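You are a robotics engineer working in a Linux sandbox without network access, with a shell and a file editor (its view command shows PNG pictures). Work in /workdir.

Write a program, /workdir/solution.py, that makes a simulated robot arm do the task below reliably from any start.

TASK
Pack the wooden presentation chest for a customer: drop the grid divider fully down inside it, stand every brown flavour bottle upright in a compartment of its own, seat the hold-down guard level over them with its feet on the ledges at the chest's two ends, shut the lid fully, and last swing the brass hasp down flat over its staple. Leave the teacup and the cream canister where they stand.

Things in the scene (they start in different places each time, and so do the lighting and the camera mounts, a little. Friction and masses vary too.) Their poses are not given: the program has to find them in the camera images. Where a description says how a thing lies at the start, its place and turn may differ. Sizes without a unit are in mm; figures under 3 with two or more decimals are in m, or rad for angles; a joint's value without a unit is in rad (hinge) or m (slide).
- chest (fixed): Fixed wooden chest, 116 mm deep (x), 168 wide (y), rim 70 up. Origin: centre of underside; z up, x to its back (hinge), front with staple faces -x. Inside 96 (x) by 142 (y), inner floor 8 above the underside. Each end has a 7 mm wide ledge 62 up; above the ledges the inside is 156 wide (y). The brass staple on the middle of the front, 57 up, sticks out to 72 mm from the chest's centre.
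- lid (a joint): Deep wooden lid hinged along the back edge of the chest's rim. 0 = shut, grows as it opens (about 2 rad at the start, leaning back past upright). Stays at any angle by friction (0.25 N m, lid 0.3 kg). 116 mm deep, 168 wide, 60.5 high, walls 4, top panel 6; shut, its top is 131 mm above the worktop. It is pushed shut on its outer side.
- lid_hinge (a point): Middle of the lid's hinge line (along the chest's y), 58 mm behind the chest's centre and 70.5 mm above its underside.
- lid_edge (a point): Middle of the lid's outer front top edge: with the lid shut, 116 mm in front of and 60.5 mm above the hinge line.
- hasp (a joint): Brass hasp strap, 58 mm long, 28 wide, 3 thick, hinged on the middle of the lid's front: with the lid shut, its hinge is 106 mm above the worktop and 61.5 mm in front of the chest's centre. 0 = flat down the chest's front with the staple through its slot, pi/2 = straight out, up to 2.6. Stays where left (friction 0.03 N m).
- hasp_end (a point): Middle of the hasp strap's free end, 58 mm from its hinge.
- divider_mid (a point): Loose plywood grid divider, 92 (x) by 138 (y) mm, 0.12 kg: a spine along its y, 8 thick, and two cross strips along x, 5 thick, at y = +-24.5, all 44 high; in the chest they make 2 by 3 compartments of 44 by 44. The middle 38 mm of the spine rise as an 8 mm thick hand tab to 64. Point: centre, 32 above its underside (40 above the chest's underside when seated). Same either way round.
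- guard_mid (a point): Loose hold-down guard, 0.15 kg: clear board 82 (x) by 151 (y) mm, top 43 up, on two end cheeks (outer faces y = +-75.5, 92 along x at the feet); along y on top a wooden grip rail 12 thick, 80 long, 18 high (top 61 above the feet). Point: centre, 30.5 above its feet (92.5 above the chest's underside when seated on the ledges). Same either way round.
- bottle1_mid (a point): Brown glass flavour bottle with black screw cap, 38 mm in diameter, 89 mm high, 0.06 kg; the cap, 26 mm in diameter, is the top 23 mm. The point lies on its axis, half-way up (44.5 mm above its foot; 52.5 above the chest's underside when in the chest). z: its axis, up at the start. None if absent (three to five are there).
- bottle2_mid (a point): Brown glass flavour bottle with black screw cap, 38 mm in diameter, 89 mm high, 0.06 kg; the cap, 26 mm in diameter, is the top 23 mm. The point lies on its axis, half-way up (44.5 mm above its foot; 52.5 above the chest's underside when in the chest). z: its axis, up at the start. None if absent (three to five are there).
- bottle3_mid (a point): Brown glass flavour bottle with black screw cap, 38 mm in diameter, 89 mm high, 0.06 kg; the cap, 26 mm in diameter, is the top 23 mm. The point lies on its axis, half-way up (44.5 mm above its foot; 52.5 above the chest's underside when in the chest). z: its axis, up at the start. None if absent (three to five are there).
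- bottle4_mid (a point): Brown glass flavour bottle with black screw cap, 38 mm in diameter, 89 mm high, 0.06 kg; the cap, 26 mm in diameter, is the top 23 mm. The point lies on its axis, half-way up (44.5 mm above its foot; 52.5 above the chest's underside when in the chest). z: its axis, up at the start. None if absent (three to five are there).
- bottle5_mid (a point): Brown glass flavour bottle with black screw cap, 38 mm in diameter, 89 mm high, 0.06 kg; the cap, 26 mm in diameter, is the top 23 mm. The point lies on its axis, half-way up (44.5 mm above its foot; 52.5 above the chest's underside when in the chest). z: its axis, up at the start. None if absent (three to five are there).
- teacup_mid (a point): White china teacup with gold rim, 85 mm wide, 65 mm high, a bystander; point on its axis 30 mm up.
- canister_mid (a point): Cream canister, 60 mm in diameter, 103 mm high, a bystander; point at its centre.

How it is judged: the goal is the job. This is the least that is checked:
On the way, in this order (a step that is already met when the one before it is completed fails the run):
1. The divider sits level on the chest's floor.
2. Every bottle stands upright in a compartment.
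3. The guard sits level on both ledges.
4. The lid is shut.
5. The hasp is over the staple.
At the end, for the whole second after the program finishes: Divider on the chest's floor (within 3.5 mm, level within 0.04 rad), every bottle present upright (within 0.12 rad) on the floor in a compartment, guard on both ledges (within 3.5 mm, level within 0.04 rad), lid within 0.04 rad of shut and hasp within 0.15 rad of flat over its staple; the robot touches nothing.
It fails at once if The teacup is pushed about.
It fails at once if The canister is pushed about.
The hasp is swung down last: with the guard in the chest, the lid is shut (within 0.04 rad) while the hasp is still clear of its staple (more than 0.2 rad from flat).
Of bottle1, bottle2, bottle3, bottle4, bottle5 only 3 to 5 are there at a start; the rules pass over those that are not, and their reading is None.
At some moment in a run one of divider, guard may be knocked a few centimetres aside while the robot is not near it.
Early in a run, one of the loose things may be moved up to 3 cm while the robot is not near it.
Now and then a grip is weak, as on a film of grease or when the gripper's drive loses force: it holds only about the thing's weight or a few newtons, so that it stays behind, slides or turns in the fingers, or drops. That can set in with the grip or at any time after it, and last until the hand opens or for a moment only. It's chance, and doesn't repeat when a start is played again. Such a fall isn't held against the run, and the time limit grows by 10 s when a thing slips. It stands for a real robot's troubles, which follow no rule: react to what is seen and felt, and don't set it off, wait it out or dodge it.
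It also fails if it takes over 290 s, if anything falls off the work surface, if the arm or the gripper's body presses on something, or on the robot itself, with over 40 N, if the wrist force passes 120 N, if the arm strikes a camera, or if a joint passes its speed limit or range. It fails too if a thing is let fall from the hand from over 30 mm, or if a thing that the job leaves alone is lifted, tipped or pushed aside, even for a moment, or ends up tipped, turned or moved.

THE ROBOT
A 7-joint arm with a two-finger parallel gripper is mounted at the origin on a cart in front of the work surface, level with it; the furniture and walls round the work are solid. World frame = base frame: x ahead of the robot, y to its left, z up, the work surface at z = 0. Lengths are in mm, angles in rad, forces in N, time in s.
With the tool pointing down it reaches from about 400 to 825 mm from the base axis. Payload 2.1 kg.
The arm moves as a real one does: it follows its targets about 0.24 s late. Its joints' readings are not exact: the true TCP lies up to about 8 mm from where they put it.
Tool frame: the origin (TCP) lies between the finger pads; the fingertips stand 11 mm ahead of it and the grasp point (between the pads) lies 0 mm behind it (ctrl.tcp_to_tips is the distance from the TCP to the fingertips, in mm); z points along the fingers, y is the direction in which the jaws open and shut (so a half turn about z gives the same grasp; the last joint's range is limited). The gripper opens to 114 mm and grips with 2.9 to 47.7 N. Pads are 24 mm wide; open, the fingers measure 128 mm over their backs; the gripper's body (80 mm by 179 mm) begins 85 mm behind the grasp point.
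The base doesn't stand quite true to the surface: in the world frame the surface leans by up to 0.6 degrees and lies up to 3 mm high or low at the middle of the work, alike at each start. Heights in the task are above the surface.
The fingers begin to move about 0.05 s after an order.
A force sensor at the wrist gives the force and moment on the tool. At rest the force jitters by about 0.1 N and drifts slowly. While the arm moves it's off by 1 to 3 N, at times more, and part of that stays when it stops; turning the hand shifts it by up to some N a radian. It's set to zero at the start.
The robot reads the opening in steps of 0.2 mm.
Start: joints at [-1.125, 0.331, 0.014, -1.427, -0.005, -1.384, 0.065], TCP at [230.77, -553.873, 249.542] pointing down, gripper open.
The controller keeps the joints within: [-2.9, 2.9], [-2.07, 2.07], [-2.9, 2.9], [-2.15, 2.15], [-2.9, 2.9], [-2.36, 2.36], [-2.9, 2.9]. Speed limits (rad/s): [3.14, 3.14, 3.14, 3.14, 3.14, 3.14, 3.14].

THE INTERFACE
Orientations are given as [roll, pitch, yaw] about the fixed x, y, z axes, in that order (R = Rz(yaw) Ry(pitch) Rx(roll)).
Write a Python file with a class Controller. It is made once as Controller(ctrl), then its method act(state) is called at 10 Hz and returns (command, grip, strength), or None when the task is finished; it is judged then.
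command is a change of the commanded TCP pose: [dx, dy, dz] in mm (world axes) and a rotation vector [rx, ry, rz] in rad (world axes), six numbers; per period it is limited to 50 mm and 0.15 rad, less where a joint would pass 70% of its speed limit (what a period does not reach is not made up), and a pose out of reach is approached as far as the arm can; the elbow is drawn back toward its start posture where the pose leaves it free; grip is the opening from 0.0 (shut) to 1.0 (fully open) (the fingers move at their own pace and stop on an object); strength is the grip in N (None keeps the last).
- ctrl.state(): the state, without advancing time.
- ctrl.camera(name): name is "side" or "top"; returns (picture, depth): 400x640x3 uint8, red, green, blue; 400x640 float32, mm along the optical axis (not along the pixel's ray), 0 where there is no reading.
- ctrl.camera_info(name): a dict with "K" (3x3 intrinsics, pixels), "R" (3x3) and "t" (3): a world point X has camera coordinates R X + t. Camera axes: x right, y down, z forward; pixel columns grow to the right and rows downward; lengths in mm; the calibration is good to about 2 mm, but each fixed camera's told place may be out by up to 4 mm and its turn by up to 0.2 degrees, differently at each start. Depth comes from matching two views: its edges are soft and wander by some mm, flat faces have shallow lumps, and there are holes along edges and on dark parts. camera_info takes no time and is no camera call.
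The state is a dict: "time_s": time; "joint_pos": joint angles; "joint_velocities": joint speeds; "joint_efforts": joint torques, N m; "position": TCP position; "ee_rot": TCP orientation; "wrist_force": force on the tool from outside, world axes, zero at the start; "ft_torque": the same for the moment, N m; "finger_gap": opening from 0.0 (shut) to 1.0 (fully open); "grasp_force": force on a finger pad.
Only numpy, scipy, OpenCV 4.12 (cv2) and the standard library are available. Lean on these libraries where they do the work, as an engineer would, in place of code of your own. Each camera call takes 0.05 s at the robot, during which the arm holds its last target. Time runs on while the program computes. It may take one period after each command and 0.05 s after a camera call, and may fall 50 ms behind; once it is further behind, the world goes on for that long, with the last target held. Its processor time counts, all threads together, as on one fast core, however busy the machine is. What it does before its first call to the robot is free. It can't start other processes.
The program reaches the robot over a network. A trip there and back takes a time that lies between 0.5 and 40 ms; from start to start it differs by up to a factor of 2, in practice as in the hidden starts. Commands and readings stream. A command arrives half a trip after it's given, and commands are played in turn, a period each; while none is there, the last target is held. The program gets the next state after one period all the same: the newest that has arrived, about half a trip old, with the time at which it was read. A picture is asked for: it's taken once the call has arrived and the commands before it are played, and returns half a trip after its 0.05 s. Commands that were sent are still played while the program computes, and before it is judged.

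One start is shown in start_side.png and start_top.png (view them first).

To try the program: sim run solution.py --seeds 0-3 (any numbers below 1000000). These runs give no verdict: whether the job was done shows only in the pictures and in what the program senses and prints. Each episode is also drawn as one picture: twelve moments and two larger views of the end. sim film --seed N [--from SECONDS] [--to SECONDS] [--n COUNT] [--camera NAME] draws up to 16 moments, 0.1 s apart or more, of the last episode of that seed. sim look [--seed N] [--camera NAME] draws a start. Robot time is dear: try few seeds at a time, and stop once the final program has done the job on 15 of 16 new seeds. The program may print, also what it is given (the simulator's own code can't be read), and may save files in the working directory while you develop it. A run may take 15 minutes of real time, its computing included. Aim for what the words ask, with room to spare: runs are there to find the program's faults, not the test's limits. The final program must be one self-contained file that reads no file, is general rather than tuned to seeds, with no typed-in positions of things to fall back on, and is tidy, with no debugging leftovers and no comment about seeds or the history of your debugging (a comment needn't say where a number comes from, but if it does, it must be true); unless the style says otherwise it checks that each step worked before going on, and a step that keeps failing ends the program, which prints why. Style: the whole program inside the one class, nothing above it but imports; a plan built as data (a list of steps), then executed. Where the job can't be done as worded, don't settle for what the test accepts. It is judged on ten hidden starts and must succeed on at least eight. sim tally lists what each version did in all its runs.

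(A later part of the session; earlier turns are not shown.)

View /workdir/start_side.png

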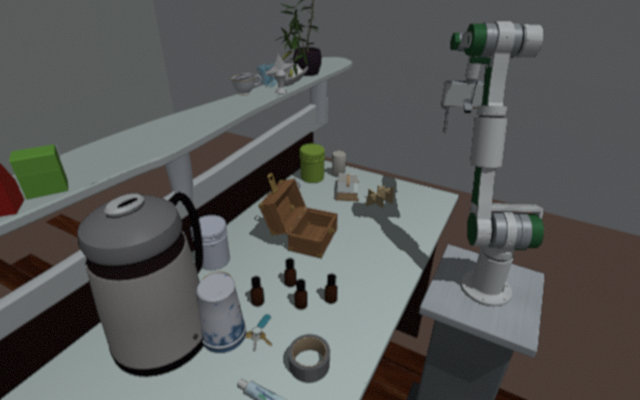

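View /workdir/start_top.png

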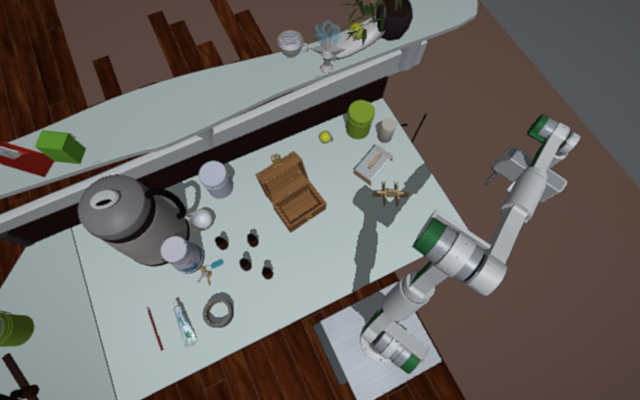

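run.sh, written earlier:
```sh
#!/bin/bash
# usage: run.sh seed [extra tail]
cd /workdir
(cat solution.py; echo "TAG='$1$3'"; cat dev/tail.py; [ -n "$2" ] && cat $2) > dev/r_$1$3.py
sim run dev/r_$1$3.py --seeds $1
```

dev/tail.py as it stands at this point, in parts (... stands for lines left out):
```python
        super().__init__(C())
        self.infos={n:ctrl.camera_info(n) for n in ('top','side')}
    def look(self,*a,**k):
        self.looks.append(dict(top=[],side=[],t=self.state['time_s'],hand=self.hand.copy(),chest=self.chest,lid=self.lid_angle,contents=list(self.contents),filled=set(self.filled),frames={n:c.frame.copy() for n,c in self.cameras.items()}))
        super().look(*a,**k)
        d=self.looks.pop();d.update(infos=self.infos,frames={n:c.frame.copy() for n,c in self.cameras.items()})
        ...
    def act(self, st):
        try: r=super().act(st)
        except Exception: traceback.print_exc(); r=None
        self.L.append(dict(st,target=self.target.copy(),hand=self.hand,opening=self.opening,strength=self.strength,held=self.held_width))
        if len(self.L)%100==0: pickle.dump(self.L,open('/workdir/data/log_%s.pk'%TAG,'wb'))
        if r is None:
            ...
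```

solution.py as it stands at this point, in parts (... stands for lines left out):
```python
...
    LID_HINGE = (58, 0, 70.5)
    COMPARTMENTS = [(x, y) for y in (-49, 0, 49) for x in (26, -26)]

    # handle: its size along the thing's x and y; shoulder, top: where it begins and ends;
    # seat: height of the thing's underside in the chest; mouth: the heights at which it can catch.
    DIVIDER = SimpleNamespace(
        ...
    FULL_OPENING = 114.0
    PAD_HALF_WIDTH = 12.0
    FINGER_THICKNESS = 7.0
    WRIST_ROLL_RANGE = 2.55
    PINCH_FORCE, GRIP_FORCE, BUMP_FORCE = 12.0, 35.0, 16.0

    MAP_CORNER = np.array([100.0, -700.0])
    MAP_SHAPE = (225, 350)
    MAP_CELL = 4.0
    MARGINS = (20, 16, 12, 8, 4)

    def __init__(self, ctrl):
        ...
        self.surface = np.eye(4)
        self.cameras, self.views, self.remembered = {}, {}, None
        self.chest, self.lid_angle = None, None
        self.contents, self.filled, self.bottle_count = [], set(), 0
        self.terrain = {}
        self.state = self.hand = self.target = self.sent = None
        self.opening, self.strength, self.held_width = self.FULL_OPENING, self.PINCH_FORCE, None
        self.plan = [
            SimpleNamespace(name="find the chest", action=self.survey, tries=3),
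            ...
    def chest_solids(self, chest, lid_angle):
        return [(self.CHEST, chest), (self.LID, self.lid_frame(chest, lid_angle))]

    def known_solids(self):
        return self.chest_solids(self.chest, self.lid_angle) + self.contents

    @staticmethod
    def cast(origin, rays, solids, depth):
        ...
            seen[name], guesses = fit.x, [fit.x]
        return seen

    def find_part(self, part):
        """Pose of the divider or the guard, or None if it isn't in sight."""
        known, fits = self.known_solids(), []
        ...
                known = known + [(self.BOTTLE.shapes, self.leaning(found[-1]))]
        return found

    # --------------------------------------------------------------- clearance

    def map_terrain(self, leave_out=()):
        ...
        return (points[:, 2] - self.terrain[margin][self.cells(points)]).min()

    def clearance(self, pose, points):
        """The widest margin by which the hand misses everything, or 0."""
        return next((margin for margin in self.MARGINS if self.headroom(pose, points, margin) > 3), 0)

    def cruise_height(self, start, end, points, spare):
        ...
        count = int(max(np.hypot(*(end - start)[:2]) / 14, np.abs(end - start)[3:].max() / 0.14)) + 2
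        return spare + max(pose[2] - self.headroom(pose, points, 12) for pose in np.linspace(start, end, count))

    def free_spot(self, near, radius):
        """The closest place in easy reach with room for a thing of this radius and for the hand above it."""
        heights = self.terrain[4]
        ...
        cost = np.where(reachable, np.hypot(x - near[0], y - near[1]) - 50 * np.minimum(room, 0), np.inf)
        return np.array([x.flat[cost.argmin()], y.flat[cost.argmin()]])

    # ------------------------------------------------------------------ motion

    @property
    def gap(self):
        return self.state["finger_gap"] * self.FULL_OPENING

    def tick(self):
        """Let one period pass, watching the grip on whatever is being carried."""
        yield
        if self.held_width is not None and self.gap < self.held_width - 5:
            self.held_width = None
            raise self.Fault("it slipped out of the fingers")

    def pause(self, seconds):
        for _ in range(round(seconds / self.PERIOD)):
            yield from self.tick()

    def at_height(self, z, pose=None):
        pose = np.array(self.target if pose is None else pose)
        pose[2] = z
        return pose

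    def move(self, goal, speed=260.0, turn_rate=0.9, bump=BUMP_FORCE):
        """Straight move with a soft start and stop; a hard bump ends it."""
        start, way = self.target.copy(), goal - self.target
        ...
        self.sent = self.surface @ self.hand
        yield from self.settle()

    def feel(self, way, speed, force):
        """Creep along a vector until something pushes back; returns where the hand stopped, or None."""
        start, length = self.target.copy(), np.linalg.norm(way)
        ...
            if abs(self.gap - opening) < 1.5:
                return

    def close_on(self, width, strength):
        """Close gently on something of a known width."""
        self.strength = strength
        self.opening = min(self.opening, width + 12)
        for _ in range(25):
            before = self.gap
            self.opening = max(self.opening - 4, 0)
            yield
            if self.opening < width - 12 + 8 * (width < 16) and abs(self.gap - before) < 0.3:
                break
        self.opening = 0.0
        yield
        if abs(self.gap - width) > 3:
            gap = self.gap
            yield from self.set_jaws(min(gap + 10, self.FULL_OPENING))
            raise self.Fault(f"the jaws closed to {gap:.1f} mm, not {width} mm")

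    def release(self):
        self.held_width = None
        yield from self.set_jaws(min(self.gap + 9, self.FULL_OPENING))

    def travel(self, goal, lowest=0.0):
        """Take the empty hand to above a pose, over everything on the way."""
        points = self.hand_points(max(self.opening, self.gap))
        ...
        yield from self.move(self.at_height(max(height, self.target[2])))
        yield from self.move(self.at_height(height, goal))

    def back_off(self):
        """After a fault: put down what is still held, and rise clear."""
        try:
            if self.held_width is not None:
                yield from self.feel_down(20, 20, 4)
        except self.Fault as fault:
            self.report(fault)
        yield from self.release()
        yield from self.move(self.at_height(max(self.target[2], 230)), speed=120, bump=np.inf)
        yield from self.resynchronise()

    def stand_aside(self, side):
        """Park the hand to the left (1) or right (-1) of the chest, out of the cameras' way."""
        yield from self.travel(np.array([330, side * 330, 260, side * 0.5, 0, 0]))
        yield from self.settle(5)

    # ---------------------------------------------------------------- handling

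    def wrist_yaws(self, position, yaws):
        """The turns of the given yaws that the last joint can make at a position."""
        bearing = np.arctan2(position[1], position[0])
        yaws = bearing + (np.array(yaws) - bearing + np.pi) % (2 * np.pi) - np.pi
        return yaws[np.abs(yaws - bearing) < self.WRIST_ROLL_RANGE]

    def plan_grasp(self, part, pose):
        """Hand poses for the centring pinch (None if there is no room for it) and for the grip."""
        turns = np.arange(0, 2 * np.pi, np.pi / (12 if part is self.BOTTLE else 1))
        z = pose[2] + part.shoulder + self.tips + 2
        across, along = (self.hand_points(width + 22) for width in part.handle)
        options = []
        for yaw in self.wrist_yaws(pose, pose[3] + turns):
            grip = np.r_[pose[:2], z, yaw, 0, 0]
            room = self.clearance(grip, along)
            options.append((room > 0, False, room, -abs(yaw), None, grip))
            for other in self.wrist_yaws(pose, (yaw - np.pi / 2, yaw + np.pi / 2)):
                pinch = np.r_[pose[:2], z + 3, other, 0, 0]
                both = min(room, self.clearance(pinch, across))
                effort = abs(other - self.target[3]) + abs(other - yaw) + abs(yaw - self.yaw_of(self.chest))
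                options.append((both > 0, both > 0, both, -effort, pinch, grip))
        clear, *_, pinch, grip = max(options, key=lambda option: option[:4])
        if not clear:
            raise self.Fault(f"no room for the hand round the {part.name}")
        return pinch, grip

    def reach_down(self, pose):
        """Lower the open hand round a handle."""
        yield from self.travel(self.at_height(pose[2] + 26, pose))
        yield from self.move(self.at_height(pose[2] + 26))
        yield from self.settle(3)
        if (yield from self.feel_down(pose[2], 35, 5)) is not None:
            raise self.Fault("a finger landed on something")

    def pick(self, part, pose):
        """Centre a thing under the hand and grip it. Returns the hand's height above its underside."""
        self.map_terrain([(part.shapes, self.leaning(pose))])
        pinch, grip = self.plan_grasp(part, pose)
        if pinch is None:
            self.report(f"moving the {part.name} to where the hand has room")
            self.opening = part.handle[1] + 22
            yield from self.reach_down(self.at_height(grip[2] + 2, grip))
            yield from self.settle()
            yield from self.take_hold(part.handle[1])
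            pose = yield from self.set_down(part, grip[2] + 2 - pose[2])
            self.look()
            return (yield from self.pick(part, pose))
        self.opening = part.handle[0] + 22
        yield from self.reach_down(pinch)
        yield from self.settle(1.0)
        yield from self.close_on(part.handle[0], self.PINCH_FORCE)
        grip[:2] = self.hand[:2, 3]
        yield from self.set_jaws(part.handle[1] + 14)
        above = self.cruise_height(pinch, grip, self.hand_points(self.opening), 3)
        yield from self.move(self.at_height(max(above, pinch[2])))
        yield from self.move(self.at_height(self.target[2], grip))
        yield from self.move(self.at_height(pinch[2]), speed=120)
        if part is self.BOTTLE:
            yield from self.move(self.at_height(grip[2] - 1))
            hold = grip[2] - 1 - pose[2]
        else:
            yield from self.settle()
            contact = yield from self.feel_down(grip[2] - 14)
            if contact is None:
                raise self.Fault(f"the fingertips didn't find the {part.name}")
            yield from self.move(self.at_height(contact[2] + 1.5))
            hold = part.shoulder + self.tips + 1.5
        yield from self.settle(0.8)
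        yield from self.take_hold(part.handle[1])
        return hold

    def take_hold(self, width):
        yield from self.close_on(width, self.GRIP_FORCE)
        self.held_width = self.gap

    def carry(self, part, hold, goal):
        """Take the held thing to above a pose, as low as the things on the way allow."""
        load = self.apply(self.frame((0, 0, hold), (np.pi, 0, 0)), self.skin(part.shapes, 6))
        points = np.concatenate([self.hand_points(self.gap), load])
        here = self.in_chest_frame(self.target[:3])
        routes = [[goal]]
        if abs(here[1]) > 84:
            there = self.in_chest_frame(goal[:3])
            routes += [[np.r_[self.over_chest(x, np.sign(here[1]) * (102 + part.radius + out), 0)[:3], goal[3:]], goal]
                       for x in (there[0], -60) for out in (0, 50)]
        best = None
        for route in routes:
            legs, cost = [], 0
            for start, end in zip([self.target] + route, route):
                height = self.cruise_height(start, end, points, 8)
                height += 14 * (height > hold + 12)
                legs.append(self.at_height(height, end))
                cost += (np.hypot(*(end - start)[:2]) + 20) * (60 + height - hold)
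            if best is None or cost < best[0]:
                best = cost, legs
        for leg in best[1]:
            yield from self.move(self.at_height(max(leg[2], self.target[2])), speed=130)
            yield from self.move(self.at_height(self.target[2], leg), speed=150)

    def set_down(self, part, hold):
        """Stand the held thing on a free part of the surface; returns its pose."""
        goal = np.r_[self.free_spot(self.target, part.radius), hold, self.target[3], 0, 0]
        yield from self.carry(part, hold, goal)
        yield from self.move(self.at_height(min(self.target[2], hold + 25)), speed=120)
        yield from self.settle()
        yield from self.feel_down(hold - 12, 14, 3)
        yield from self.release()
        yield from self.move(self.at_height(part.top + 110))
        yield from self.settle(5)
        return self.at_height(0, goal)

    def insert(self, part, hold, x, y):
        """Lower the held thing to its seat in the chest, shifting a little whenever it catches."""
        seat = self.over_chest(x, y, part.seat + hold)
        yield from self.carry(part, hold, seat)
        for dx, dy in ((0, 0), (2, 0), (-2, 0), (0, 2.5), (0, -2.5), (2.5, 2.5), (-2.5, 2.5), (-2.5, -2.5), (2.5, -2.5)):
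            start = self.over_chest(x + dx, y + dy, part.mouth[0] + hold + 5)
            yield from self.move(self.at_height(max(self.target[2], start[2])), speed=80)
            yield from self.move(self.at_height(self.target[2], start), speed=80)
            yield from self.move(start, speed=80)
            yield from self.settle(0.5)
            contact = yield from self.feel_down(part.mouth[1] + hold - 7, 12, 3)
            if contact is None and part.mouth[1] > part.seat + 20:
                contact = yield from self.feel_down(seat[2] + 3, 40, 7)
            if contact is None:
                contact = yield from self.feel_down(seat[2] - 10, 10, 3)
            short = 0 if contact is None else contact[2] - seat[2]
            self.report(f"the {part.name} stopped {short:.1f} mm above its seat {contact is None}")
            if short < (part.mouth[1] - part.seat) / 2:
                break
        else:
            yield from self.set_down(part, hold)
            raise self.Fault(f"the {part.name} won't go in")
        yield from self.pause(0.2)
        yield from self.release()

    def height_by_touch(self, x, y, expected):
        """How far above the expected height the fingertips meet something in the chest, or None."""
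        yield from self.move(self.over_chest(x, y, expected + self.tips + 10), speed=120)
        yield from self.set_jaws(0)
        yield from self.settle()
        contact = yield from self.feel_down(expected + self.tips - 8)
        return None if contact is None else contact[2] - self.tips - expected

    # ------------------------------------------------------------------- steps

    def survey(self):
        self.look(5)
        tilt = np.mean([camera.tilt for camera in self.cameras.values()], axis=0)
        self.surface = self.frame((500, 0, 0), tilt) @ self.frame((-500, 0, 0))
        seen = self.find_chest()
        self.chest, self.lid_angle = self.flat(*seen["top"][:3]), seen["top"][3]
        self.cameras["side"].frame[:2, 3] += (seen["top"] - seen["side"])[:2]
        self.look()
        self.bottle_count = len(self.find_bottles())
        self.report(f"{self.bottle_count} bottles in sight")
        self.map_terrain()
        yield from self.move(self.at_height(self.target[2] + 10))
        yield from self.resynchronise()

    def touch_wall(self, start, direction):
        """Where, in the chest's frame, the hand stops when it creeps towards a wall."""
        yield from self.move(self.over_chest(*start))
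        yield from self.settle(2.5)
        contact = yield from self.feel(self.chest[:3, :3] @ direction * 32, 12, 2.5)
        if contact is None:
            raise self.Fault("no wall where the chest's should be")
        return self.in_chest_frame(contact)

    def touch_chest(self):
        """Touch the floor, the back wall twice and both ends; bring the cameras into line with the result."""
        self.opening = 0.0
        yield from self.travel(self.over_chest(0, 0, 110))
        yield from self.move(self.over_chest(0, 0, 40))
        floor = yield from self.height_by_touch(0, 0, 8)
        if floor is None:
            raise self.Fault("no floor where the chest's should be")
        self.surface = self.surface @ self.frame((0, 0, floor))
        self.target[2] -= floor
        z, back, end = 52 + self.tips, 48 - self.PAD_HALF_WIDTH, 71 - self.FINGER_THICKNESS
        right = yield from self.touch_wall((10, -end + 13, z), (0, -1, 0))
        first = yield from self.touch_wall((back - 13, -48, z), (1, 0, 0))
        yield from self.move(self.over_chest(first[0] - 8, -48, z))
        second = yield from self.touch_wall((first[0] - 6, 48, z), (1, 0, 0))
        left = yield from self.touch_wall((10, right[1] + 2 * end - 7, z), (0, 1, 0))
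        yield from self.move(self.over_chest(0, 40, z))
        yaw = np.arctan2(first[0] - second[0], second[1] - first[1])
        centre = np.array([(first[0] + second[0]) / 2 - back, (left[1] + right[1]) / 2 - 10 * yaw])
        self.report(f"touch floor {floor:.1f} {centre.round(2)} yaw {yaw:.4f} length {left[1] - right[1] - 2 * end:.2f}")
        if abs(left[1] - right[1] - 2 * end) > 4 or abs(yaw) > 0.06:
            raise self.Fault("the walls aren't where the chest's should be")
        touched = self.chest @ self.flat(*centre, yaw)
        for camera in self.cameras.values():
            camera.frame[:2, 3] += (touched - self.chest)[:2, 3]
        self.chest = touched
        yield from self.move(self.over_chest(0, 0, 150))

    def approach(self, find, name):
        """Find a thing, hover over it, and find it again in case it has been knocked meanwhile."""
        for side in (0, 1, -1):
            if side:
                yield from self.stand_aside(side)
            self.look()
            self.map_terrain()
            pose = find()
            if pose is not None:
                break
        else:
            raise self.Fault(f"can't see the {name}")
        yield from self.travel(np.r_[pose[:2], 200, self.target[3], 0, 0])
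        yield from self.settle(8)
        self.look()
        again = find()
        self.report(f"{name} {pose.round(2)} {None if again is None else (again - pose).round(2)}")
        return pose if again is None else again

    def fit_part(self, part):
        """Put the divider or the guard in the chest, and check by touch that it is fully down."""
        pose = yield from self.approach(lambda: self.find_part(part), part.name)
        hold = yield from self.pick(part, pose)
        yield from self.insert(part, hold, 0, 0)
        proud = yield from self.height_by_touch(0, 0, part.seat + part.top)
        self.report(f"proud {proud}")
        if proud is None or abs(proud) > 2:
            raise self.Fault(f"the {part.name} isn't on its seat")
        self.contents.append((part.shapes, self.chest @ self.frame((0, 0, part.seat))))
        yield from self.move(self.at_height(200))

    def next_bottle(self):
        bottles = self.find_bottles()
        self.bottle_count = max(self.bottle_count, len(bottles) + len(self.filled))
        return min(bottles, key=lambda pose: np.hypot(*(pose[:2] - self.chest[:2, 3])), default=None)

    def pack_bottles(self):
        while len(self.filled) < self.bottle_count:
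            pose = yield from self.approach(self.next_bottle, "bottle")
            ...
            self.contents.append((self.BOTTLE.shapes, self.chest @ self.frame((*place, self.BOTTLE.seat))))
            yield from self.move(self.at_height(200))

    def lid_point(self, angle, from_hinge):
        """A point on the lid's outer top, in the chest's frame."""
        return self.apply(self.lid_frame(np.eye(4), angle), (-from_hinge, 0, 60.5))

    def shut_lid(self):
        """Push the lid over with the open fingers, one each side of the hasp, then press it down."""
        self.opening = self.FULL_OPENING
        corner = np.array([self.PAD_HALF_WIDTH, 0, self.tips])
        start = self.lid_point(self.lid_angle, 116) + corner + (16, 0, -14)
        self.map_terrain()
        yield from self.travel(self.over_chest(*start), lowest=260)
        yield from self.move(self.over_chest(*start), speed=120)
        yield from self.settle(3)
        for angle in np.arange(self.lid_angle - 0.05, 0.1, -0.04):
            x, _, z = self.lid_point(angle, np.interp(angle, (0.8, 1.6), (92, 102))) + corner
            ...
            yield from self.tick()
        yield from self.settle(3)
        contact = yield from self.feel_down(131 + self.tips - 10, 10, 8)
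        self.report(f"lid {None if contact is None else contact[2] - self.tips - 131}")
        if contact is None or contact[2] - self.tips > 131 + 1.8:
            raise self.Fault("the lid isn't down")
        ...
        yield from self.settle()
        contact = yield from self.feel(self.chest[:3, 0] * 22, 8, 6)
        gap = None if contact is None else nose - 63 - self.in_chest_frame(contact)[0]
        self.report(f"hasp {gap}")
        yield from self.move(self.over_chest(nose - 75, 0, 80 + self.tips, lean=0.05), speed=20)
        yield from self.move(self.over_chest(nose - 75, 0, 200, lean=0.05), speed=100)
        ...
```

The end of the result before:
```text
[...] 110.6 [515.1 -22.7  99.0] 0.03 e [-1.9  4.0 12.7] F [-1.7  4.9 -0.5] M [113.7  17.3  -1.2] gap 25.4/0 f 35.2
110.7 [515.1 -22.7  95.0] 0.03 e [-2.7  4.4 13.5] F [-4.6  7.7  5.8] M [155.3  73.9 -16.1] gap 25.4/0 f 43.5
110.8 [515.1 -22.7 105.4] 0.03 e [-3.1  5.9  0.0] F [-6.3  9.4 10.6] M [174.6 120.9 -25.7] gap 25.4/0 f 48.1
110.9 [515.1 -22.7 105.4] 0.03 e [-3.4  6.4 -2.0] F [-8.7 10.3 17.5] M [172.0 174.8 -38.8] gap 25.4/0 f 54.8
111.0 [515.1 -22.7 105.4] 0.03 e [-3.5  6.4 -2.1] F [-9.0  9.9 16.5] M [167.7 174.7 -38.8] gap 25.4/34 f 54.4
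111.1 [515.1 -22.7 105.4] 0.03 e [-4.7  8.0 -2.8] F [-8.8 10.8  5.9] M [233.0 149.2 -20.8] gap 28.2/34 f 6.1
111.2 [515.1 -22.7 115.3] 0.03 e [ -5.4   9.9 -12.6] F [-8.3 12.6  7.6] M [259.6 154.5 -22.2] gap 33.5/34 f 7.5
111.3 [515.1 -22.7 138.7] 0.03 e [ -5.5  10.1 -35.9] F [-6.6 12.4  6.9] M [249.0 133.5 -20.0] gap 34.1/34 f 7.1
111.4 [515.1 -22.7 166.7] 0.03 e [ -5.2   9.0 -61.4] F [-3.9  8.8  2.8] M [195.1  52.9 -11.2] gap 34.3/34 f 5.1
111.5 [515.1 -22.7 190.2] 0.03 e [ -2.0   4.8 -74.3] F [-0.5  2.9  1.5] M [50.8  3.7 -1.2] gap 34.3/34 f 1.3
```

```bash
cd /workdir; python3 - <<'E'
s=open('solution.py').read()
def between(a,b,new):
    global s
    i=s.index(a); j=s.index(b,i) if b else len(s)
    s=s[:i]+new+s[j:]
def rep(a,b):
    global s
    assert s.count(a)==1,a
    s=s.replace(a,b)
between("    # handle: its size","    PERIOD =",'''    # centring: widths along its x and y where a thing is pinched, and the TCP's height for that;
    # grip: width and height at which it is carried; top: its height; radius: of its footprint;
    # seat: height of its underside in the chest; mouth: highest and lowest edge it can catch on.
    DIVIDER = SimpleNamespace(
        name="divider", centring=(8, 38, 61), grip=(38, 56.5), top=64, radius=72, seat=8, mouth=(70, 62),
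        shapes=[(-4, 4, -69, 69, 0, 44), (-46, 46, 22, 27, 0, 44), (-46, 46, -27, -22, 0, 44),
                (-4, 4, -19, 19, 44, 64)])
    GUARD = SimpleNamespace(
        name="guard", centring=(12, 80, 60), grip=(80, 55.5), top=61, radius=89, seat=62, mouth=(70, 70),
        shapes=[(-41, 41, -75.5, 75.5, 39, 43), (-45, 45, 70, 75.5, 0, 40), (-45, 45, -75.5, -70, 0, 40),
                (-6, 6, -40, 40, 43, 61)])
    BOTTLE = SimpleNamespace(
        name="bottle", centring=(38, 38, 32), grip=(26, 79), top=89, radius=19, seat=8, mouth=(72, 52),
        shapes=[(19, 0, 58), (16, 58, 66), (13, 66, 89)])

''')
rep('''    WRIST_ROLL_RANGE = 2.55
''','''    JAW_PLAY = 22.0
    WRIST_ROLL_RANGE = 2.55
    SHOULDER, WRIST_TO_TCP = (0, 0, 214), 329
    CARRY_HEIGHT = 27.0
''')
rep("MARGINS = (20, 16, 12, 8, 4)","MARGINS = (20, 16, 12, 8, 4, 0)")
rep("self.contents, self.filled, self.bottle_count = [], set(), 0","self.parts_in, self.filled, self.bottle_count = [], set(), 0")
rep("self.opening, self.strength, self.held_width = self.FULL_OPENING, self.PINCH_FORCE, None",
    "self.opening, self.strength, self.load = self.FULL_OPENING, self.PINCH_FORCE, None")
rep('''    def known_solids(self):
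        return self.chest_solids(self.chest, self.lid_angle) + self.contents
''','''    def seated(self, part, place=(0, 0)):
        return part.shapes, self.chest @ self.frame((*place, part.seat))

    def known_solids(self):
        """The chest and all that has been packed."""
        return (self.chest_solids(self.chest, self.lid_angle) + [self.seated(part) for part in self.parts_in]
                + [self.seated(self.BOTTLE, place) for place in self.filled])

    def is_inside(self, point):
        return (np.abs(self.in_chest_frame(point)[:2]) < (48, 71)).all()
''')
between("    def find_part(self","    # --------------------------------------------------------------- clearance",'''    def fit_standing(self, part, guesses, floor, windows):
        """Fit an upright thing, from guesses at its (x, y) or (x, y, yaw)."""
        def pose(x):
            return np.r_[x[:2], floor, x[2:].sum(), 0, 0]

        fit = self.fit(lambda x: [(part.shapes, self.leaning(pose(x)))], guesses, (3, 3, 0.05)[:len(guesses[0])],
                       windows, keep=2)
        fit.pose = pose(fit.x)
        return fit

    def fit_tumbled(self, part, guesses, windows):
        """Fit a thing that may lie any way, from guesses at the pose of its middle."""
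        def pose(x):
            return np.r_[self.apply(self.leaning(x), (0, 0, -part.top / 2)), x[3:]]

        fit = self.fit(lambda x: [(part.shapes, self.leaning(pose(x)))], guesses, (3, 3, 3, 0.06, 0.08, 0.08),
                       windows, keep=4)
        fit.pose = pose(fit.x)
        return fit

    def find_part(self, part):
        """Pose of the divider or the guard, or None if it isn't in sight."""
        known, yaws = self.known_solids(), np.arange(0, np.pi, np.pi / 12)
        places = [(peak, self.windows(peak - (0, 0, 20), 105, known))
                  for peak in self.peaks(self.wooden(self.views["top"]), known)]
        fits = [self.fit_standing(part, [np.r_[peak[:2], yaw] for yaw in yaws], 0, windows)
                for peak, windows in places]
        if not any(fit.misfit < 7 for fit in fits):
            leans = [(0, 0), (0.35, 0), (-0.35, 0), (0, 0.35), (0, -0.35)]
            fits = [self.fit_tumbled(part, [np.r_[peak - (0, 0, 24), yaw, lean] for yaw in yaws for lean in leans],
                                     windows)
                    for peak, windows in places if np.hypot(*(peak - self.chest[:3, 3])[:2]) < 220]
        best = min(fits, key=lambda fit: fit.misfit, default=None)
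        return best.pose if best and best.misfit < 8 else None

    def find_bottles(self):
        """Poses of the loose bottles in sight. Any that stand in a compartment are noted as packed."""
        known, found, doubtful = self.known_solids(), [], []
        for peak in self.peaks(self.views["top"].colour.mean(2) < 0.36, known):
            floor = self.BOTTLE.seat if self.is_inside(peak) else 0
            fit = self.fit_standing(self.BOTTLE, [peak[:2]], floor, self.windows(peak - (0, 0, 35), 62, known))
            here = self.in_chest_frame(fit.pose[:3])
            place = min(self.COMPARTMENTS, key=lambda place: np.hypot(*(here[:2] - place)))
            if fit.misfit < 9.5 and (np.abs(here[:2]) > (70, 96)).any():
                found.append(fit.pose)
            elif fit.misfit < 9.5 and np.hypot(*(here[:2] - place)) < 8:
                self.filled.add(place)
            else:
                doubtful.append(peak)
                continue
            known = known + [(self.BOTTLE.shapes, self.leaning(fit.pose))]
        if len(found) + len(self.filled) < self.bottle_count:
            fits = [self.fit_fallen_bottle(peak, known) for peak in doubtful]
            best = min(fits, key=lambda fit: fit.misfit, default=None)
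            if best and best.misfit < 9:
                found.append(best.pose)
        return found

    def fit_fallen_bottle(self, peak, known):
        guesses = [np.r_[peak - (0, 0, 42), 0, 0, 0]]
        for heading in np.arange(0, 2 * np.pi, np.pi / 6):
            cos, sin = np.cos(heading), np.sin(heading)
            for tilt, along, down in ((np.pi / 2, -12, 17), (np.pi / 2, 12, 17), (0.8, 25, 35)):
                guesses.append(np.r_[peak - (along * cos, along * sin, down), 0, -tilt * sin, tilt * cos])
        return self.fit_tumbled(self.BOTTLE, guesses, self.windows(peak - (0, 0, 20), 85, known))

    def missing_bottles(self):
        """Compartments noted as filled in which the cameras see no bottle."""
        missing = set()
        for place in self.filled:
            shapes, frame = self.seated(self.BOTTLE, place)
            others = [solid for solid in self.known_solids() if not np.array_equal(solid[1], frame) or solid[0] != shapes]
            windows = self.windows(self.apply(frame, (0, 0, 50)), 62, others)
            if 13 < self.misfit(windows, [(shapes, frame)]) < np.inf:
                missing.add(place)
        return missing

''')
rep('''        """The widest margin by which the hand misses everything, or 0."""
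        return next((margin for margin in self.MARGINS if self.headroom(pose, points, margin) > 3), 0)''',
'''        """The widest margin by which the hand misses everything; negative if it doesn't."""
        return next((margin for margin in self.MARGINS if self.headroom(pose, points, margin) > 2), -1)''')
between("    def free_spot(self","    # ------------------------------------------------------------------ motion",'''    def arm_can_lean(self, pose):
        """Whether the arm can hold a leaning hand pose with the wrist clear of things and of its limits."""
        if np.hypot(*pose[4:]) < 0.3:
            return True
        wrist = self.apply(self.hand_frame(pose), (0, 0, -self.WRIST_TO_TCP))
        housing = wrist + self.skin([(95, -65, 0)], 20)
        inward = np.hypot(*pose[:2]) - np.hypot(*wrist[:2])
        return (455 < np.linalg.norm(wrist - self.SHOULDER) < 850 and inward < 70
                and abs(pose[3] - np.arctan2(pose[1], pose[0])) < 2.05
                and (housing[:, 2] > self.terrain[12][self.cells(housing)]).all())

    def free_spots(self, radius):
        """Places in easy reach, nearest first, with room for a thing of this radius and the hand above it."""
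        low, tall = (cv2.distanceTransform(np.uint8(self.terrain[4] < limit), cv2.DIST_L2, 5) * self.MAP_CELL
                     for limit in (12, 105))
        x, y = np.indices(self.MAP_SHAPE) * self.MAP_CELL + self.MAP_CORNER[:, None, None]
        free = (low > radius + 18) & (tall > 112) & (np.abs(np.hypot(x, y) - 560) < 120) & (x > 290) & (np.abs(y) < 400)
        spots = np.dstack([x, y])[::4, ::4][free[::4, ::4]]
        return spots[np.argsort(np.hypot(*(spots - self.target[:2]).T))]

''')
between("    def tick(self):","    def pause(self",'''    def tick(self):
        """Let one period pass, watching for hard contact and for the loss of what is being carried."""
        yield
        force = self.state["wrist_force"]
        size = np.linalg.norm(force)
        if size > self.BUMP_FORCE and (self.hand[:3, 3] - self.target[:3]) @ force > 2 * size:
            self.target[:3] = self.hand[:3, 3]
            raise self.Fault("the hand bumped into something")
        if self.load:
            self.load.weak = self.load.weak + 1 if self.state["grasp_force"] < self.GRIP_FORCE / 3 else 0
            if self.gap < self.load.width - 5:
                name, self.load = self.load.part.name, None
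                raise self.Fault(f"the {name} slipped out of the fingers")

''')
between("    def move(self","    def feel(self",'''    def move(self, goal, speed=260.0, turn_rate=0.9, watch=None):
        """Straight move with a soft start and stop; `watch` is called every period."""
        start, way = self.target.copy(), goal - self.target
        distance, angle = np.linalg.norm(way[:3]), np.linalg.norm(way[3:])
        if distance < 0.05 and angle < 1e-3:
            return
        duration = max(distance / speed, angle / turn_rate, np.hypot(*way[4:]) / 0.4, np.sqrt(distance) / 22)
        for s in np.linspace(0, 1, int(duration / self.PERIOD) + 2)[1:]:
            self.target = start + way * s * s * (3 - 2 * s)
            yield from self.tick()
            if watch:
                watch()

    def settle(self, tolerance=1.5):
        """Wait for the arm to catch up with its target; if it rests free somewhere else, command it from there."""
        for count in range(30):
            yield from self.tick()
            error = np.linalg.inv(self.hand) @ self.hand_frame(self.target)
            if np.linalg.norm(error[:3, 3]) < tolerance and np.abs(error[:3, :3] - np.eye(3)).max() < 0.012:
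                return
            if count == 17:
                if np.linalg.norm(self.state["wrist_force"]) > 4:
                    return
                self.sent = self.surface @ self.hand

''')
between("    def close_on(self","    def travel(self",'''    def close_on(self, width, strength):
        """Close gently on something of a known width."""
        self.strength = strength
        self.opening = min(self.opening, width + 14)
        for _ in range(25):
            before = self.gap
            self.opening = max(self.opening - 4, 0)
            yield
            if self.opening < max(width - 10, 1) and abs(self.gap - before) < 0.3:
                break
        self.opening = 0.0
        yield
        if abs(self.gap - width) > 3.5:
            raise self.Fault(f"the jaws closed to {self.gap:.1f} mm, not {width} mm")

    def release(self):
        self.load = None
        yield from self.set_jaws(min(self.gap + 10, self.FULL_OPENING))

''')
between("    def back_off(self","    # ------------------------------------------------------------------- steps",'''    def back_off(self):
        """After a fault: put down what is still held, rise clear, and make way for the cameras."""
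        try:
            if self.load:
                yield from self.settle(4)
                yield from self.feel_down(self.hang(self.target) - 8, 25, 3)
        except self.Fault as fault:
            self.report(fault)
        try:
            yield from self.release()
            yield from self.move(self.at_height(max(self.target[2], 230)), speed=130)
            if self.terrain:
                yield from self.stand_aside(1 if self.in_chest_frame(self.target[:3])[1] < -110 else -1)
        except self.Fault as fault:
            self.report(fault)

    def stand_aside(self, side):
        """Park the hand to the left (1) or right (-1) of the chest, out of the cameras' way."""
        yield from self.travel(np.array([370, side * 300, 230, side * 0.3, 0, 0]))
        yield from self.settle(8)

    # ---------------------------------------------------------------- handling

    def wrist_yaws(self, position, yaws):
        """The turns of the given yaws that the last joint can make at a position."""
        bearing = np.arctan2(position[1], position[0])
        yaws = bearing + (np.array(yaws) - bearing + np.pi) % (2 * np.pi) - np.pi
        return yaws[np.abs(yaws - bearing) < self.WRIST_ROLL_RANGE]

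    def grip_yaws(self, part, pose):
        return self.wrist_yaws(pose, pose[3] + np.arange(0, 2 * np.pi, np.pi / (12 if part is self.BOTTLE else 1)))

    def plan_centring(self, part, pose):
        """Two hand poses at right angles, across and along a standing thing; None if there is no room."""
        across, along = (self.hand_points(width + self.JAW_PLAY) for width in part.centring[:2])
        options = []
        for yaw in self.grip_yaws(part, pose):
            second = np.r_[pose[:2], part.centring[2], yaw, 0, 0]
            for other in self.wrist_yaws(pose, (yaw - np.pi / 2, yaw + np.pi / 2)):
                first = np.r_[second[:3], other, 0, 0]
                room = min(self.clearance(first, across), self.clearance(second, along), 12)
                effort = abs(other - self.target[3]) + abs(other - yaw) + abs(yaw - self.yaw_of(self.chest))
                options.append((room, -effort, first, second))
        room, _, first, second = max(options, key=lambda option: option[:2])
        return (first, second) if room >= 4 else None

    def reach_down(self, pose, part_top):
        """Lower the open hand round a thing."""
        above = self.at_height(max(part_top + self.tips + 14, pose[2] + 20), pose)
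        yield from self.travel(above)
        yield from self.move(above)
        yield from self.settle(5)
        if (yield from self.feel_down(pose[2], 45, 5)) is not None:
            raise self.Fault("a finger landed on something")
        yield from self.settle(1.0)

    def take_hold(self, part, frame, width):
        """Grip a thing whose frame is known."""
        yield from self.close_on(width, self.GRIP_FORCE)
        in_hand = np.linalg.inv(self.hand_frame(self.target)) @ frame
        self.load = SimpleNamespace(part=part, width=self.gap, weak=0,
                                    points=self.apply(in_hand, self.skin(part.shapes, 6)))

    def hang(self, pose):
        """How far the load reaches below the TCP in a hand pose."""
        return pose[2] - self.apply(self.hand_frame(pose), self.load.points)[:, 2].min()

    def pick(self, part, pose, first, second):
        """Centre a standing thing under the hand in both directions, and grip it."""
        across, along, height = part.centring
        self.opening = across + self.JAW_PLAY
        yield from self.reach_down(first, part.top)
        yield from self.close_on(across, self.PINCH_FORCE)
        second[:2] = self.hand[:2, 3]
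        yield from self.set_jaws(along + 18)
        above = max(self.cruise_height(first, second, self.hand_points(self.opening), 0), height)
        if above > height:
            yield from self.move(self.at_height(above + 4))
        yield from self.move(self.at_height(self.target[2], second))
        yield from self.move(second, speed=100)
        yield from self.settle(0.8)
        width, hold = part.grip
        if part is self.BOTTLE:
            # Pushed at the cap a bottle would tip rather than slide, so both pinches are low on its body.
            yield from self.close_on(along, self.PINCH_FORCE)
            self.target[:2] = self.hand[:2, 3]
            yield from self.set_jaws(along + 8)
            yield from self.move(self.at_height(hold), speed=130)
        else:
            contact = yield from self.feel_down(hold - 13)
            if contact is None:
                raise self.Fault(f"the fingertips didn't find the {part.name}")
            yield from self.move(self.at_height(contact[2] + 1.5))
        yield from self.settle(0.6)
        yield from self.take_hold(part, self.flat(*self.target[[0, 1, 3]], self.target[2] - hold), width)

    def check_grip(self):
        """Stop carrying if the grip has gone weak over bare surface, where the load can be put down."""
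        below = self.apply(self.hand_frame(self.target), self.load.points)
        if self.load.weak >= 2 and not self.terrain[8][self.cells(below)].any():
            raise self.Fault(f"the grip on the {self.load.part.name} went weak")

    def carry(self, goal):
        """Take the load to above a pose, as low as the things on the way allow."""
        points = np.concatenate([self.hand_points(self.gap), self.load.points])
        here, there = self.in_chest_frame([self.target[:3], goal[:3]])
        beside = np.sign(here[1]) * (102 + self.load.part.radius)
        routes = [[goal]]
        if abs(here[1]) > 84 and self.is_inside(goal[:3]):
            routes += [[np.r_[self.over_chest(x, beside * out, 0)[:3], goal[3:]], goal]
                       for x in (there[0], -60) for out in (1, 1.4)]
        options = []
        for route in routes:
            legs, cost = [], 0
            for start, end in zip([self.target] + route, route):
                legs.append(self.at_height(self.cruise_height(start, end, points, self.CARRY_HEIGHT), end))
                cost += (np.hypot(*(end - start)[:2]) + 20) * (legs[-1][2] - 20)
            options.append((cost, legs))
        for leg in min(options, key=lambda option: option[0])[1]:
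            yield from self.move(self.at_height(max(leg[2], self.target[2])), speed=110, watch=self.check_grip)
            yield from self.pause(0.2)
            yield from self.move(self.at_height(self.target[2], leg), speed=140, watch=self.check_grip)
        yield from self.settle(3)

    def set_down(self, lean=0.0, then=None):
        """Put the load on a free part of the surface, the hand leaning towards its own x by `lean`.

        `then` is a further lean for which the hand is to have room at that place."""
        points = self.hand_points(self.gap + 12)
        lying = then is not None
        for spot in self.free_spots(50 if lying else self.load.part.radius):
            bearing = np.arctan2(spot[1], spot[0])
            turns = (1.57, -1.57, 1.2, -1.2, 1.9, -1.9) if lean or lying else (0,)
            for yaw in sorted(bearing + np.array(turns), key=lambda yaw: abs(yaw - self.target[3])):
                poses = [np.r_[spot, 0, yaw, -angle * np.sin(yaw), angle * np.cos(yaw)]
                         for angle in ([lean, then] if lying else [lean])]
                hang = self.hang(poses[0])
                poses = [self.at_height(hang + 4, pose) for pose in poses]
                if all(self.arm_can_lean(pose) and self.clearance(pose, points) >= 8 for pose in poses):
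                    yield from self.carry(poses[0])
                    yield from self.move(self.at_height(min(self.target[2], hang + 22)), speed=100)
                    yield from self.settle()
                    yield from self.feel_down(hang - 14, 14, 2.5)
                    yield from self.pause(0.3)
                    yield from self.release()
                    yield from self.set_jaws(min(self.gap + 8, self.FULL_OPENING))
                    yield from self.move(self.at_height(170), speed=130)
                    return
        raise self.Fault(f"no free place for the {self.load.part.name}")

    def rescue_grips(self, part, pose):
        """Ways to take hold of a thing as it lies: (hand pose, width, how to set it down), best first."""
        frame = self.leaning(pose)
        tilt = np.arccos(np.clip(frame[2, 2], -1, 1))
        if tilt < 0.6:
            middle = self.apply(frame, (0, 0, part.grip[1] + 3))
            grips = [(np.r_[middle, yaw, pose[4:]], part.grip[0], ()) for yaw in self.grip_yaws(part, pose)]
            if part is not self.BOTTLE:
                grips += [(np.r_[middle, yaw, pose[4:]], part.centring[0], ())
                          for yaw in self.wrist_yaws(pose, pose[3] + np.array([-1.57, 1.57]))]
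            return [grips]
        if part is not self.BOTTLE:
            raise self.Fault(f"the {part.name} has fallen over")
        # A fallen bottle is stood up by gripping it with the hand leaning one way and putting it down
        # leaning the other way. Where it lies too awkwardly for that, it is first laid somewhere better.
        heading = np.arctan2(frame[1, 2], frame[0, 2])
        middle = self.apply(frame, (0, 0, 36)) + (0, 0, 3)
        tiers = []
        for lean in (0.8, 0.6, 0.0):
            tiers.append([])
            for yaw in self.wrist_yaws(middle, (heading, heading + np.pi)):
                sign = np.sign(np.cos(yaw - heading))
                stands = lean > 0 and tilt - lean < 1.1 or tilt < 0.9
                ending = (sign * (lean - tilt),) if stands else (sign * (lean + np.pi / 2 - tilt), sign * 0.8)
                if stands or lean == 0:
                    tiers[-1].append((np.r_[middle, yaw, -lean * np.sin(heading), lean * np.cos(heading)], 38, ending))
        return tiers

    def rescue(self, part, pose):
        """Move a thing that is tilted, fallen or hemmed in to a free place on the surface."""
        self.report(f"moving the {part.name} to where it can be picked up squarely")
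        for play, least in ((self.JAW_PLAY, 4), (12, 0)):
            for grips in self.rescue_grips(part, pose):
                options = [(self.clearance(grip, self.hand_points(width + play)), -abs(grip[3] - self.target[3]),
                            grip, width, ending) for grip, width, ending in grips if self.arm_can_lean(grip)]
                room, _, grip, width, ending = max(options, key=lambda option: option[:2], default=[-1] * 5)
                if room >= least:
                    self.opening = width + play
                    yield from self.reach_down(grip, self.apply(self.leaning(pose), self.skin(part.shapes))[:, 2].max())
                    yield from self.take_hold(part, self.leaning(pose), width)
                    yield from self.move(self.at_height(self.target[2] + 30), speed=50)
                    yield from self.set_down(*ending)
                    return
        raise self.Fault(f"no room for the hand round the {part.name}")

    def fetch(self, part, pose):
        """Pick a thing up, centred; or, if that can't be done where it is, move it and return False."""
        self.map_terrain([(part.shapes, self.leaning(pose))])
        standing = abs(pose[2]) < 5 and np.hypot(*pose[4:]) < 0.12
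        centring = self.plan_centring(part, pose) if standing else None
        if centring:
            yield from self.pick(part, pose, *centring)
        else:
            yield from self.rescue(part, pose)
            yield from self.stand_aside(-1 if self.target[1] > 0 else 1)
        return bool(centring)

    def lower(self, part, x, y):
        """Lower the load into the chest until it stops; returns how far above its seat that is."""
        hang = self.hang(self.target)
        seat, (rim, lip) = part.seat + hang, np.add(part.mouth, hang)
        yield from self.move(self.at_height(max(self.target[2], rim + 12)), speed=80)
        yield from self.move(self.over_chest(x, y, self.target[2]), speed=80)
        contact = yield from self.feel_down(rim + 5, 45, 6)
        if contact is None:
            yield from self.settle(0.6)
        for z, speed, force in ((lip - 6, 15, 3), (seat + 4, 35, 6), (seat - 10, 11, 3)):
            if contact is None and z < self.target[2]:
                contact = yield from self.feel_down(z, speed, force)
        self.report(f"DBG {part.name} stopped {None if contact is None else contact[2] - seat}")
        return 0 if contact is None else contact[2] - seat

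    def insert(self, part, x, y):
        """Put the load on its seat in the chest, shifting it a little whenever it catches."""
        yield from self.carry(self.over_chest(x, y, 0))
        short = {}
        for place in ((x, y), (x + 2.5, y), (x - 2.5, y), (x, y + 3), (x, y - 3)):
            short[place] = yield from self.lower(part, *place)
            if short[place] < (part.mouth[1] - part.seat) / 2:
                break
        else:
            # A load that has slid down in the fingers stops early although it is on its seat.
            place = min(short, key=short.get)
            if short[place] > 18:
                yield from self.set_down()
                raise self.Fault(f"the {part.name} won't go in")
            yield from self.lower(part, *place)
        yield from self.pause(0.2)
        yield from self.release()

    def height_by_touch(self, expected):
        """How far above the expected height the fingertips meet something in the chest's middle."""
        above = self.over_chest(0, 0, expected + self.tips + 11)
        yield from self.move(self.at_height(max(self.target[2], above[2]), above), speed=120)
        yield from self.move(above, speed=120)
        yield from self.pause(0.2)
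        yield from self.set_jaws(0)
        yield from self.settle()
        contact = yield from self.feel_down(expected + self.tips - 10)
        return -np.inf if contact is None else contact[2] - self.tips - expected

''')
rep('''        yield from self.move(self.at_height(self.target[2] + 10))
        yield from self.resynchronise()
''','''        # The first command starts from the controller's own target, not quite where the readings were.
        yield from self.move(self.at_height(self.target[2] + 10))
        yield from self.pause(1.0)
        self.sent = self.surface @ self.hand
''')
rep('''        yield from self.move(self.over_chest(0, 0, 40))
        floor = yield from self.height_by_touch(0, 0, 8)
        if floor is None:''','''        floor = yield from self.height_by_touch(8)
        if abs(floor) > 10:''')
rep('''f"touch floor''','''f"DBG touch floor''')
between("    def approach(self","    def lid_point(self",'''    def search(self, find, name):
        """Look for a thing, getting out of the cameras' way if need be."""
        for side in (0, 1, -1):
            if side:
                yield from self.stand_aside(side)
            self.look()
            self.map_terrain()
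            pose = find()
            if pose is not None:
                self.report(f"DBG {name} {pose.round(2)}")
                return pose
        raise self.Fault(f"can't see the {name}")

    def fit_part(self, part):
        """Put the divider or the guard in the chest, and check by touch that it is fully down."""
        for _ in range(3):
            pose = yield from self.search(lambda: self.find_part(part), part.name)
            yield from self.travel(np.r_[pose[:2], pose[2] + 200, self.target[3], 0, 0])
            yield from self.settle(8)
            offset = self.in_chest_frame(pose[:3]) - (0, 0, part.seat)
            if np.hypot(*offset[:2]) < 6 and offset[2] < 7 and abs(np.sin(pose[3] - self.yaw_of(self.chest))) < 0.1:
                if (yield from self.is_seated(part)):
                    return
                yield from self.move(self.at_height(200))
            else:
                # It may have been knocked aside while the hand was on its way.
                self.look()
                again = self.find_part(part)
                pose = pose if again is None else again
            if (yield from self.fetch(part, pose)):
                yield from self.insert(part, 0, 0)
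                if (yield from self.is_seated(part)):
                    return
                raise self.Fault(f"the {part.name} isn't on its seat")
        raise self.Fault(f"can't get a square grip on the {part.name}")

    def is_seated(self, part):
        proud = yield from self.height_by_touch(part.seat + part.top)
        self.report(f"DBG proud {proud}")
        if abs(proud) < 1.8:
            self.parts_in.append(part)
        yield from self.move(self.at_height(190))
        return abs(proud) < 1.8

    def next_bottle(self):
        """The loose bottle to deal with next: one that is off the surface, else the one nearest the chest."""
        self.filled -= self.missing_bottles()
        bottles = self.find_bottles()
        self.bottle_count = max(self.bottle_count, len(bottles) + len(self.filled))
        if len(self.filled) == self.bottle_count:
            return np.empty(0)
        return min(bottles, key=lambda pose: np.hypot(*(pose[:2] - self.chest[:2, 3])), default=None)

    def pack_bottles(self):
        """Pack bottles until the cameras see as many in the compartments as were counted."""
        for _ in range(2 * len(self.COMPARTMENTS)):
            if len(self.filled) >= self.bottle_count:
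                yield from self.stand_aside(-1)
            pose = yield from self.search(self.next_bottle, "next bottle")
            if len(self.filled) == self.bottle_count:
                return
            if (yield from self.fetch(self.BOTTLE, pose)):
                place = next(place for place in self.COMPARTMENTS if place not in self.filled)
                yield from self.insert(self.BOTTLE, *place)
                self.filled.add(place)
                yield from self.move(self.at_height(190))
                yield from self.settle(20)
        raise self.Fault("bottles keep being left over")

''')
rep('''        self.opening = self.FULL_OPENING
        corner''','''        self.opening = self.FULL_OPENING
        self.look()
        windows = self.windows(self.apply(self.chest, (50, 0, 100)), 170, [(self.CHEST, self.chest)])
        self.lid_angle = self.fit(lambda x: [(self.LID, self.lid_frame(self.chest, x[0]))],
                                  np.arange(0, 2.2, 0.1)[:, None], [0.03], windows).x[0]
        self.report(f"DBG lid angle {self.lid_angle}")
        corner''')
rep('''f"lid {None''','''f"DBG lid {None''')
rep('''f"hasp {gap}"''','''f"DBG hasp {gap}"''')
open('solution.py','w').write(s)
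t=open('dev/tail.py').read()
t=t.replace("contents=list(self.contents)","parts=[p.name for p in self.parts_in],count=self.bottle_count").replace("held=self.held_width","held=self.load is not None")
t+='''        if self.load is not None and st['grasp_force']<25 and len(self.L)>2 and self.L[-2]['held'] and self.L[-2]['grasp_force']>=25: self.report('DBG force dip %.1f'%st['grasp_force'])
'''
t=t.replace("        return r\n","",1)+"        return r\n"
open('dev/tail.py','w').write(t)
E
tail -12 dev/tail.py; (dev/run.sh 3 > data/o3.txt 2>&1 & dev/run.sh 0 > data/o0.txt 2>&1 & wait); cat data/o3.txt data/o0.txt
```

```text
        for n,v in self.views.items(): d[n]=(np.float16(v.colour),v.depth)
        self.nl=getattr(self,'nl',0)+1
        pickle.dump(d,open('/workdir/data/look_%s_%03d.pk'%(TAG,round(d['t'])),'wb'))
    def act(self, st):
        try: r=super().act(st)
        except Exception: traceback.print_exc(); r=None
        self.L.append(dict(st,target=self.target.copy(),hand=self.hand,opening=self.opening,strength=self.strength,held=self.load is not None))
        if len(self.L)%100==0: pickle.dump(self.L,open('/workdir/data/log_%s.pk'%TAG,'wb'))
        if r is None:
            pickle.dump(self.L,open('/workdir/data/log_%s.pk'%TAG,'wb'))
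        if self.load is not None and st['grasp_force']<25 and len(self.L)>2 and self.L[-2]['held'] and self.L[-2]['grasp_force']>=25: self.report('DBG force dip %.1f'%st['grasp_force'])
        return r
seed 3: ran (189.59 s, 1.99 s of it while the program computed)
  peaks (forces smoothed over 0.04 s; joint_speed as a share of its limit): {'wrist_N': 17.07, 'joint_speed': 0.63}
  printed:
       0.0 s  5 bottles in sight
       2.5 s  find the chest: done
      16.2 s  DBG touch floor -0.3 [-2.99 -1.51] yaw -0.0091 length -0.91
      16.7 s  locate the chest by touch: done
      16.7 s  DBG divider [ 620.27 -234.97    0.      0.2     0.      0.  ]
      36.5 s  DBG divider stopped -0.12216676642940172
      39.4 s  DBG proud -0.06943510042134449
      39.9 s  drop in the divider: done
      39.9 s  DBG next bottle [498.97 129.62   0.     0.     0.     0.  ]
      59.0 s  DBG bottle stopped 0.16654630307014884
      60.1 s  DBG next bottle [578.5  208.01   0.     0.     0.     0.  ]
      80.9 s  DBG bottle stopped -0.2965576226783355
      82.0 s  DBG next bottle [441.48 240.86   0.     0.     0.     0.  ]
     101.6 s  DBG bottle stopped -0.06955887883917455
     102.7 s  DBG next bottle [681.36 199.75   0.     0.     0.     0.  ]
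     124.7 s  DBG bottle stopped None
     125.8 s  DBG next bottle [464.81 339.77   0.     0.     0.     0.  ]
     145.3 s  DBG bottle stopped -0.3628576353980719
     148.3 s  DBG next bottle []
     148.3 s  stand the bottles in it: done
     148.3 s  DBG guard [ 434.2  -343.78    0.      1.11    0.      0.  ]
     166.4 s  DBG guard stopped -0.17103290712434216
     169.6 s  DBG proud -0.057277807142071424
     170.0 s  seat the guard: done
     170.0 s  DBG lid angle 1.8614099036509164
     178.8 s  DBG lid -0.1965201639202121
     179.0 s  shut the lid: done
     186.3 s  DBG hasp 0.5619205443772444
     188.3 s  swing the hasp down: done
seed 3 drawn, picture: /workdir/pics/film_21_3.png
1 run
seed 0: ran (209.83 s, 4.1 s of it while the program computed)
  peaks (forces smoothed over 0.04 s; joint_speed as a share of its limit): {'wrist_N': 12.74, 'joint_speed': 0.63}
  printed:
       0.0 s  4 bottles in sight
       2.6 s  find the chest: done
      17.7 s  DBG touch floor -0.1 [ 0.5  -5.97] yaw -0.0074 length -0.69
      18.2 s  locate the chest by touch: done
      18.2 s  DBG divider [ 480.07 -335.32    0.      0.65    0.      0.  ]
      38.3 s  DBG divider stopped -0.11450739085664452
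      41.2 s  DBG proud -0.03994169706393791
      41.7 s  drop in the divider: done
      41.7 s  DBG next bottle [407.95 185.33   0.     0.     0.     0.  ]
      60.8 s  DBG bottle stopped 0.6661033649146617
      61.9 s  DBG next bottle [612.2  222.51   0.     0.     0.     0.  ]
      81.6 s  DBG bottle stopped 0.7704907344865433
      82.7 s  DBG next bottle [495.36 284.05   0.     0.     0.     0.  ]
     102.8 s  DBG bottle stopped 1.3334990829772977
     103.9 s  DBG next bottle [402.91 389.31   0.     0.     0.     0.  ]
     115.2 s  stand the bottles in it, try 1: the grip on the bottle went weak
     121.1 s  DBG next bottle [396.79 387.39   0.     0.     0.     0.  ]
     142.5 s  DBG bottle stopped 1.5653709314845088
     145.3 s  DBG next bottle []
     145.3 s  stand the bottles in it: done
     145.3 s  DBG guard [ 644.77 -222.95    0.      1.43    0.      0.  ]
     148.1 s  moving the guard to where it can be picked up squarely
     166.8 s  DBG guard [ 546.45 -249.23    0.      2.73    0.      0.  ]
     186.5 s  DBG guard stopped 0.20699229119153983
     189.7 s  DBG proud -0.026955427559101963
     190.1 s  seat the guard: done
     190.1 s  DBG lid angle 1.9295371641947714
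     199.0 s  DBG lid 0.11569056418207424
     199.2 s  shut the lid: done
     206.5 s  DBG hasp 0.5810121985883825
     208.5 s  swing the hasp down: done
seed 0 drawn, picture: /workdir/pics/film_20_0.png
1 run
```

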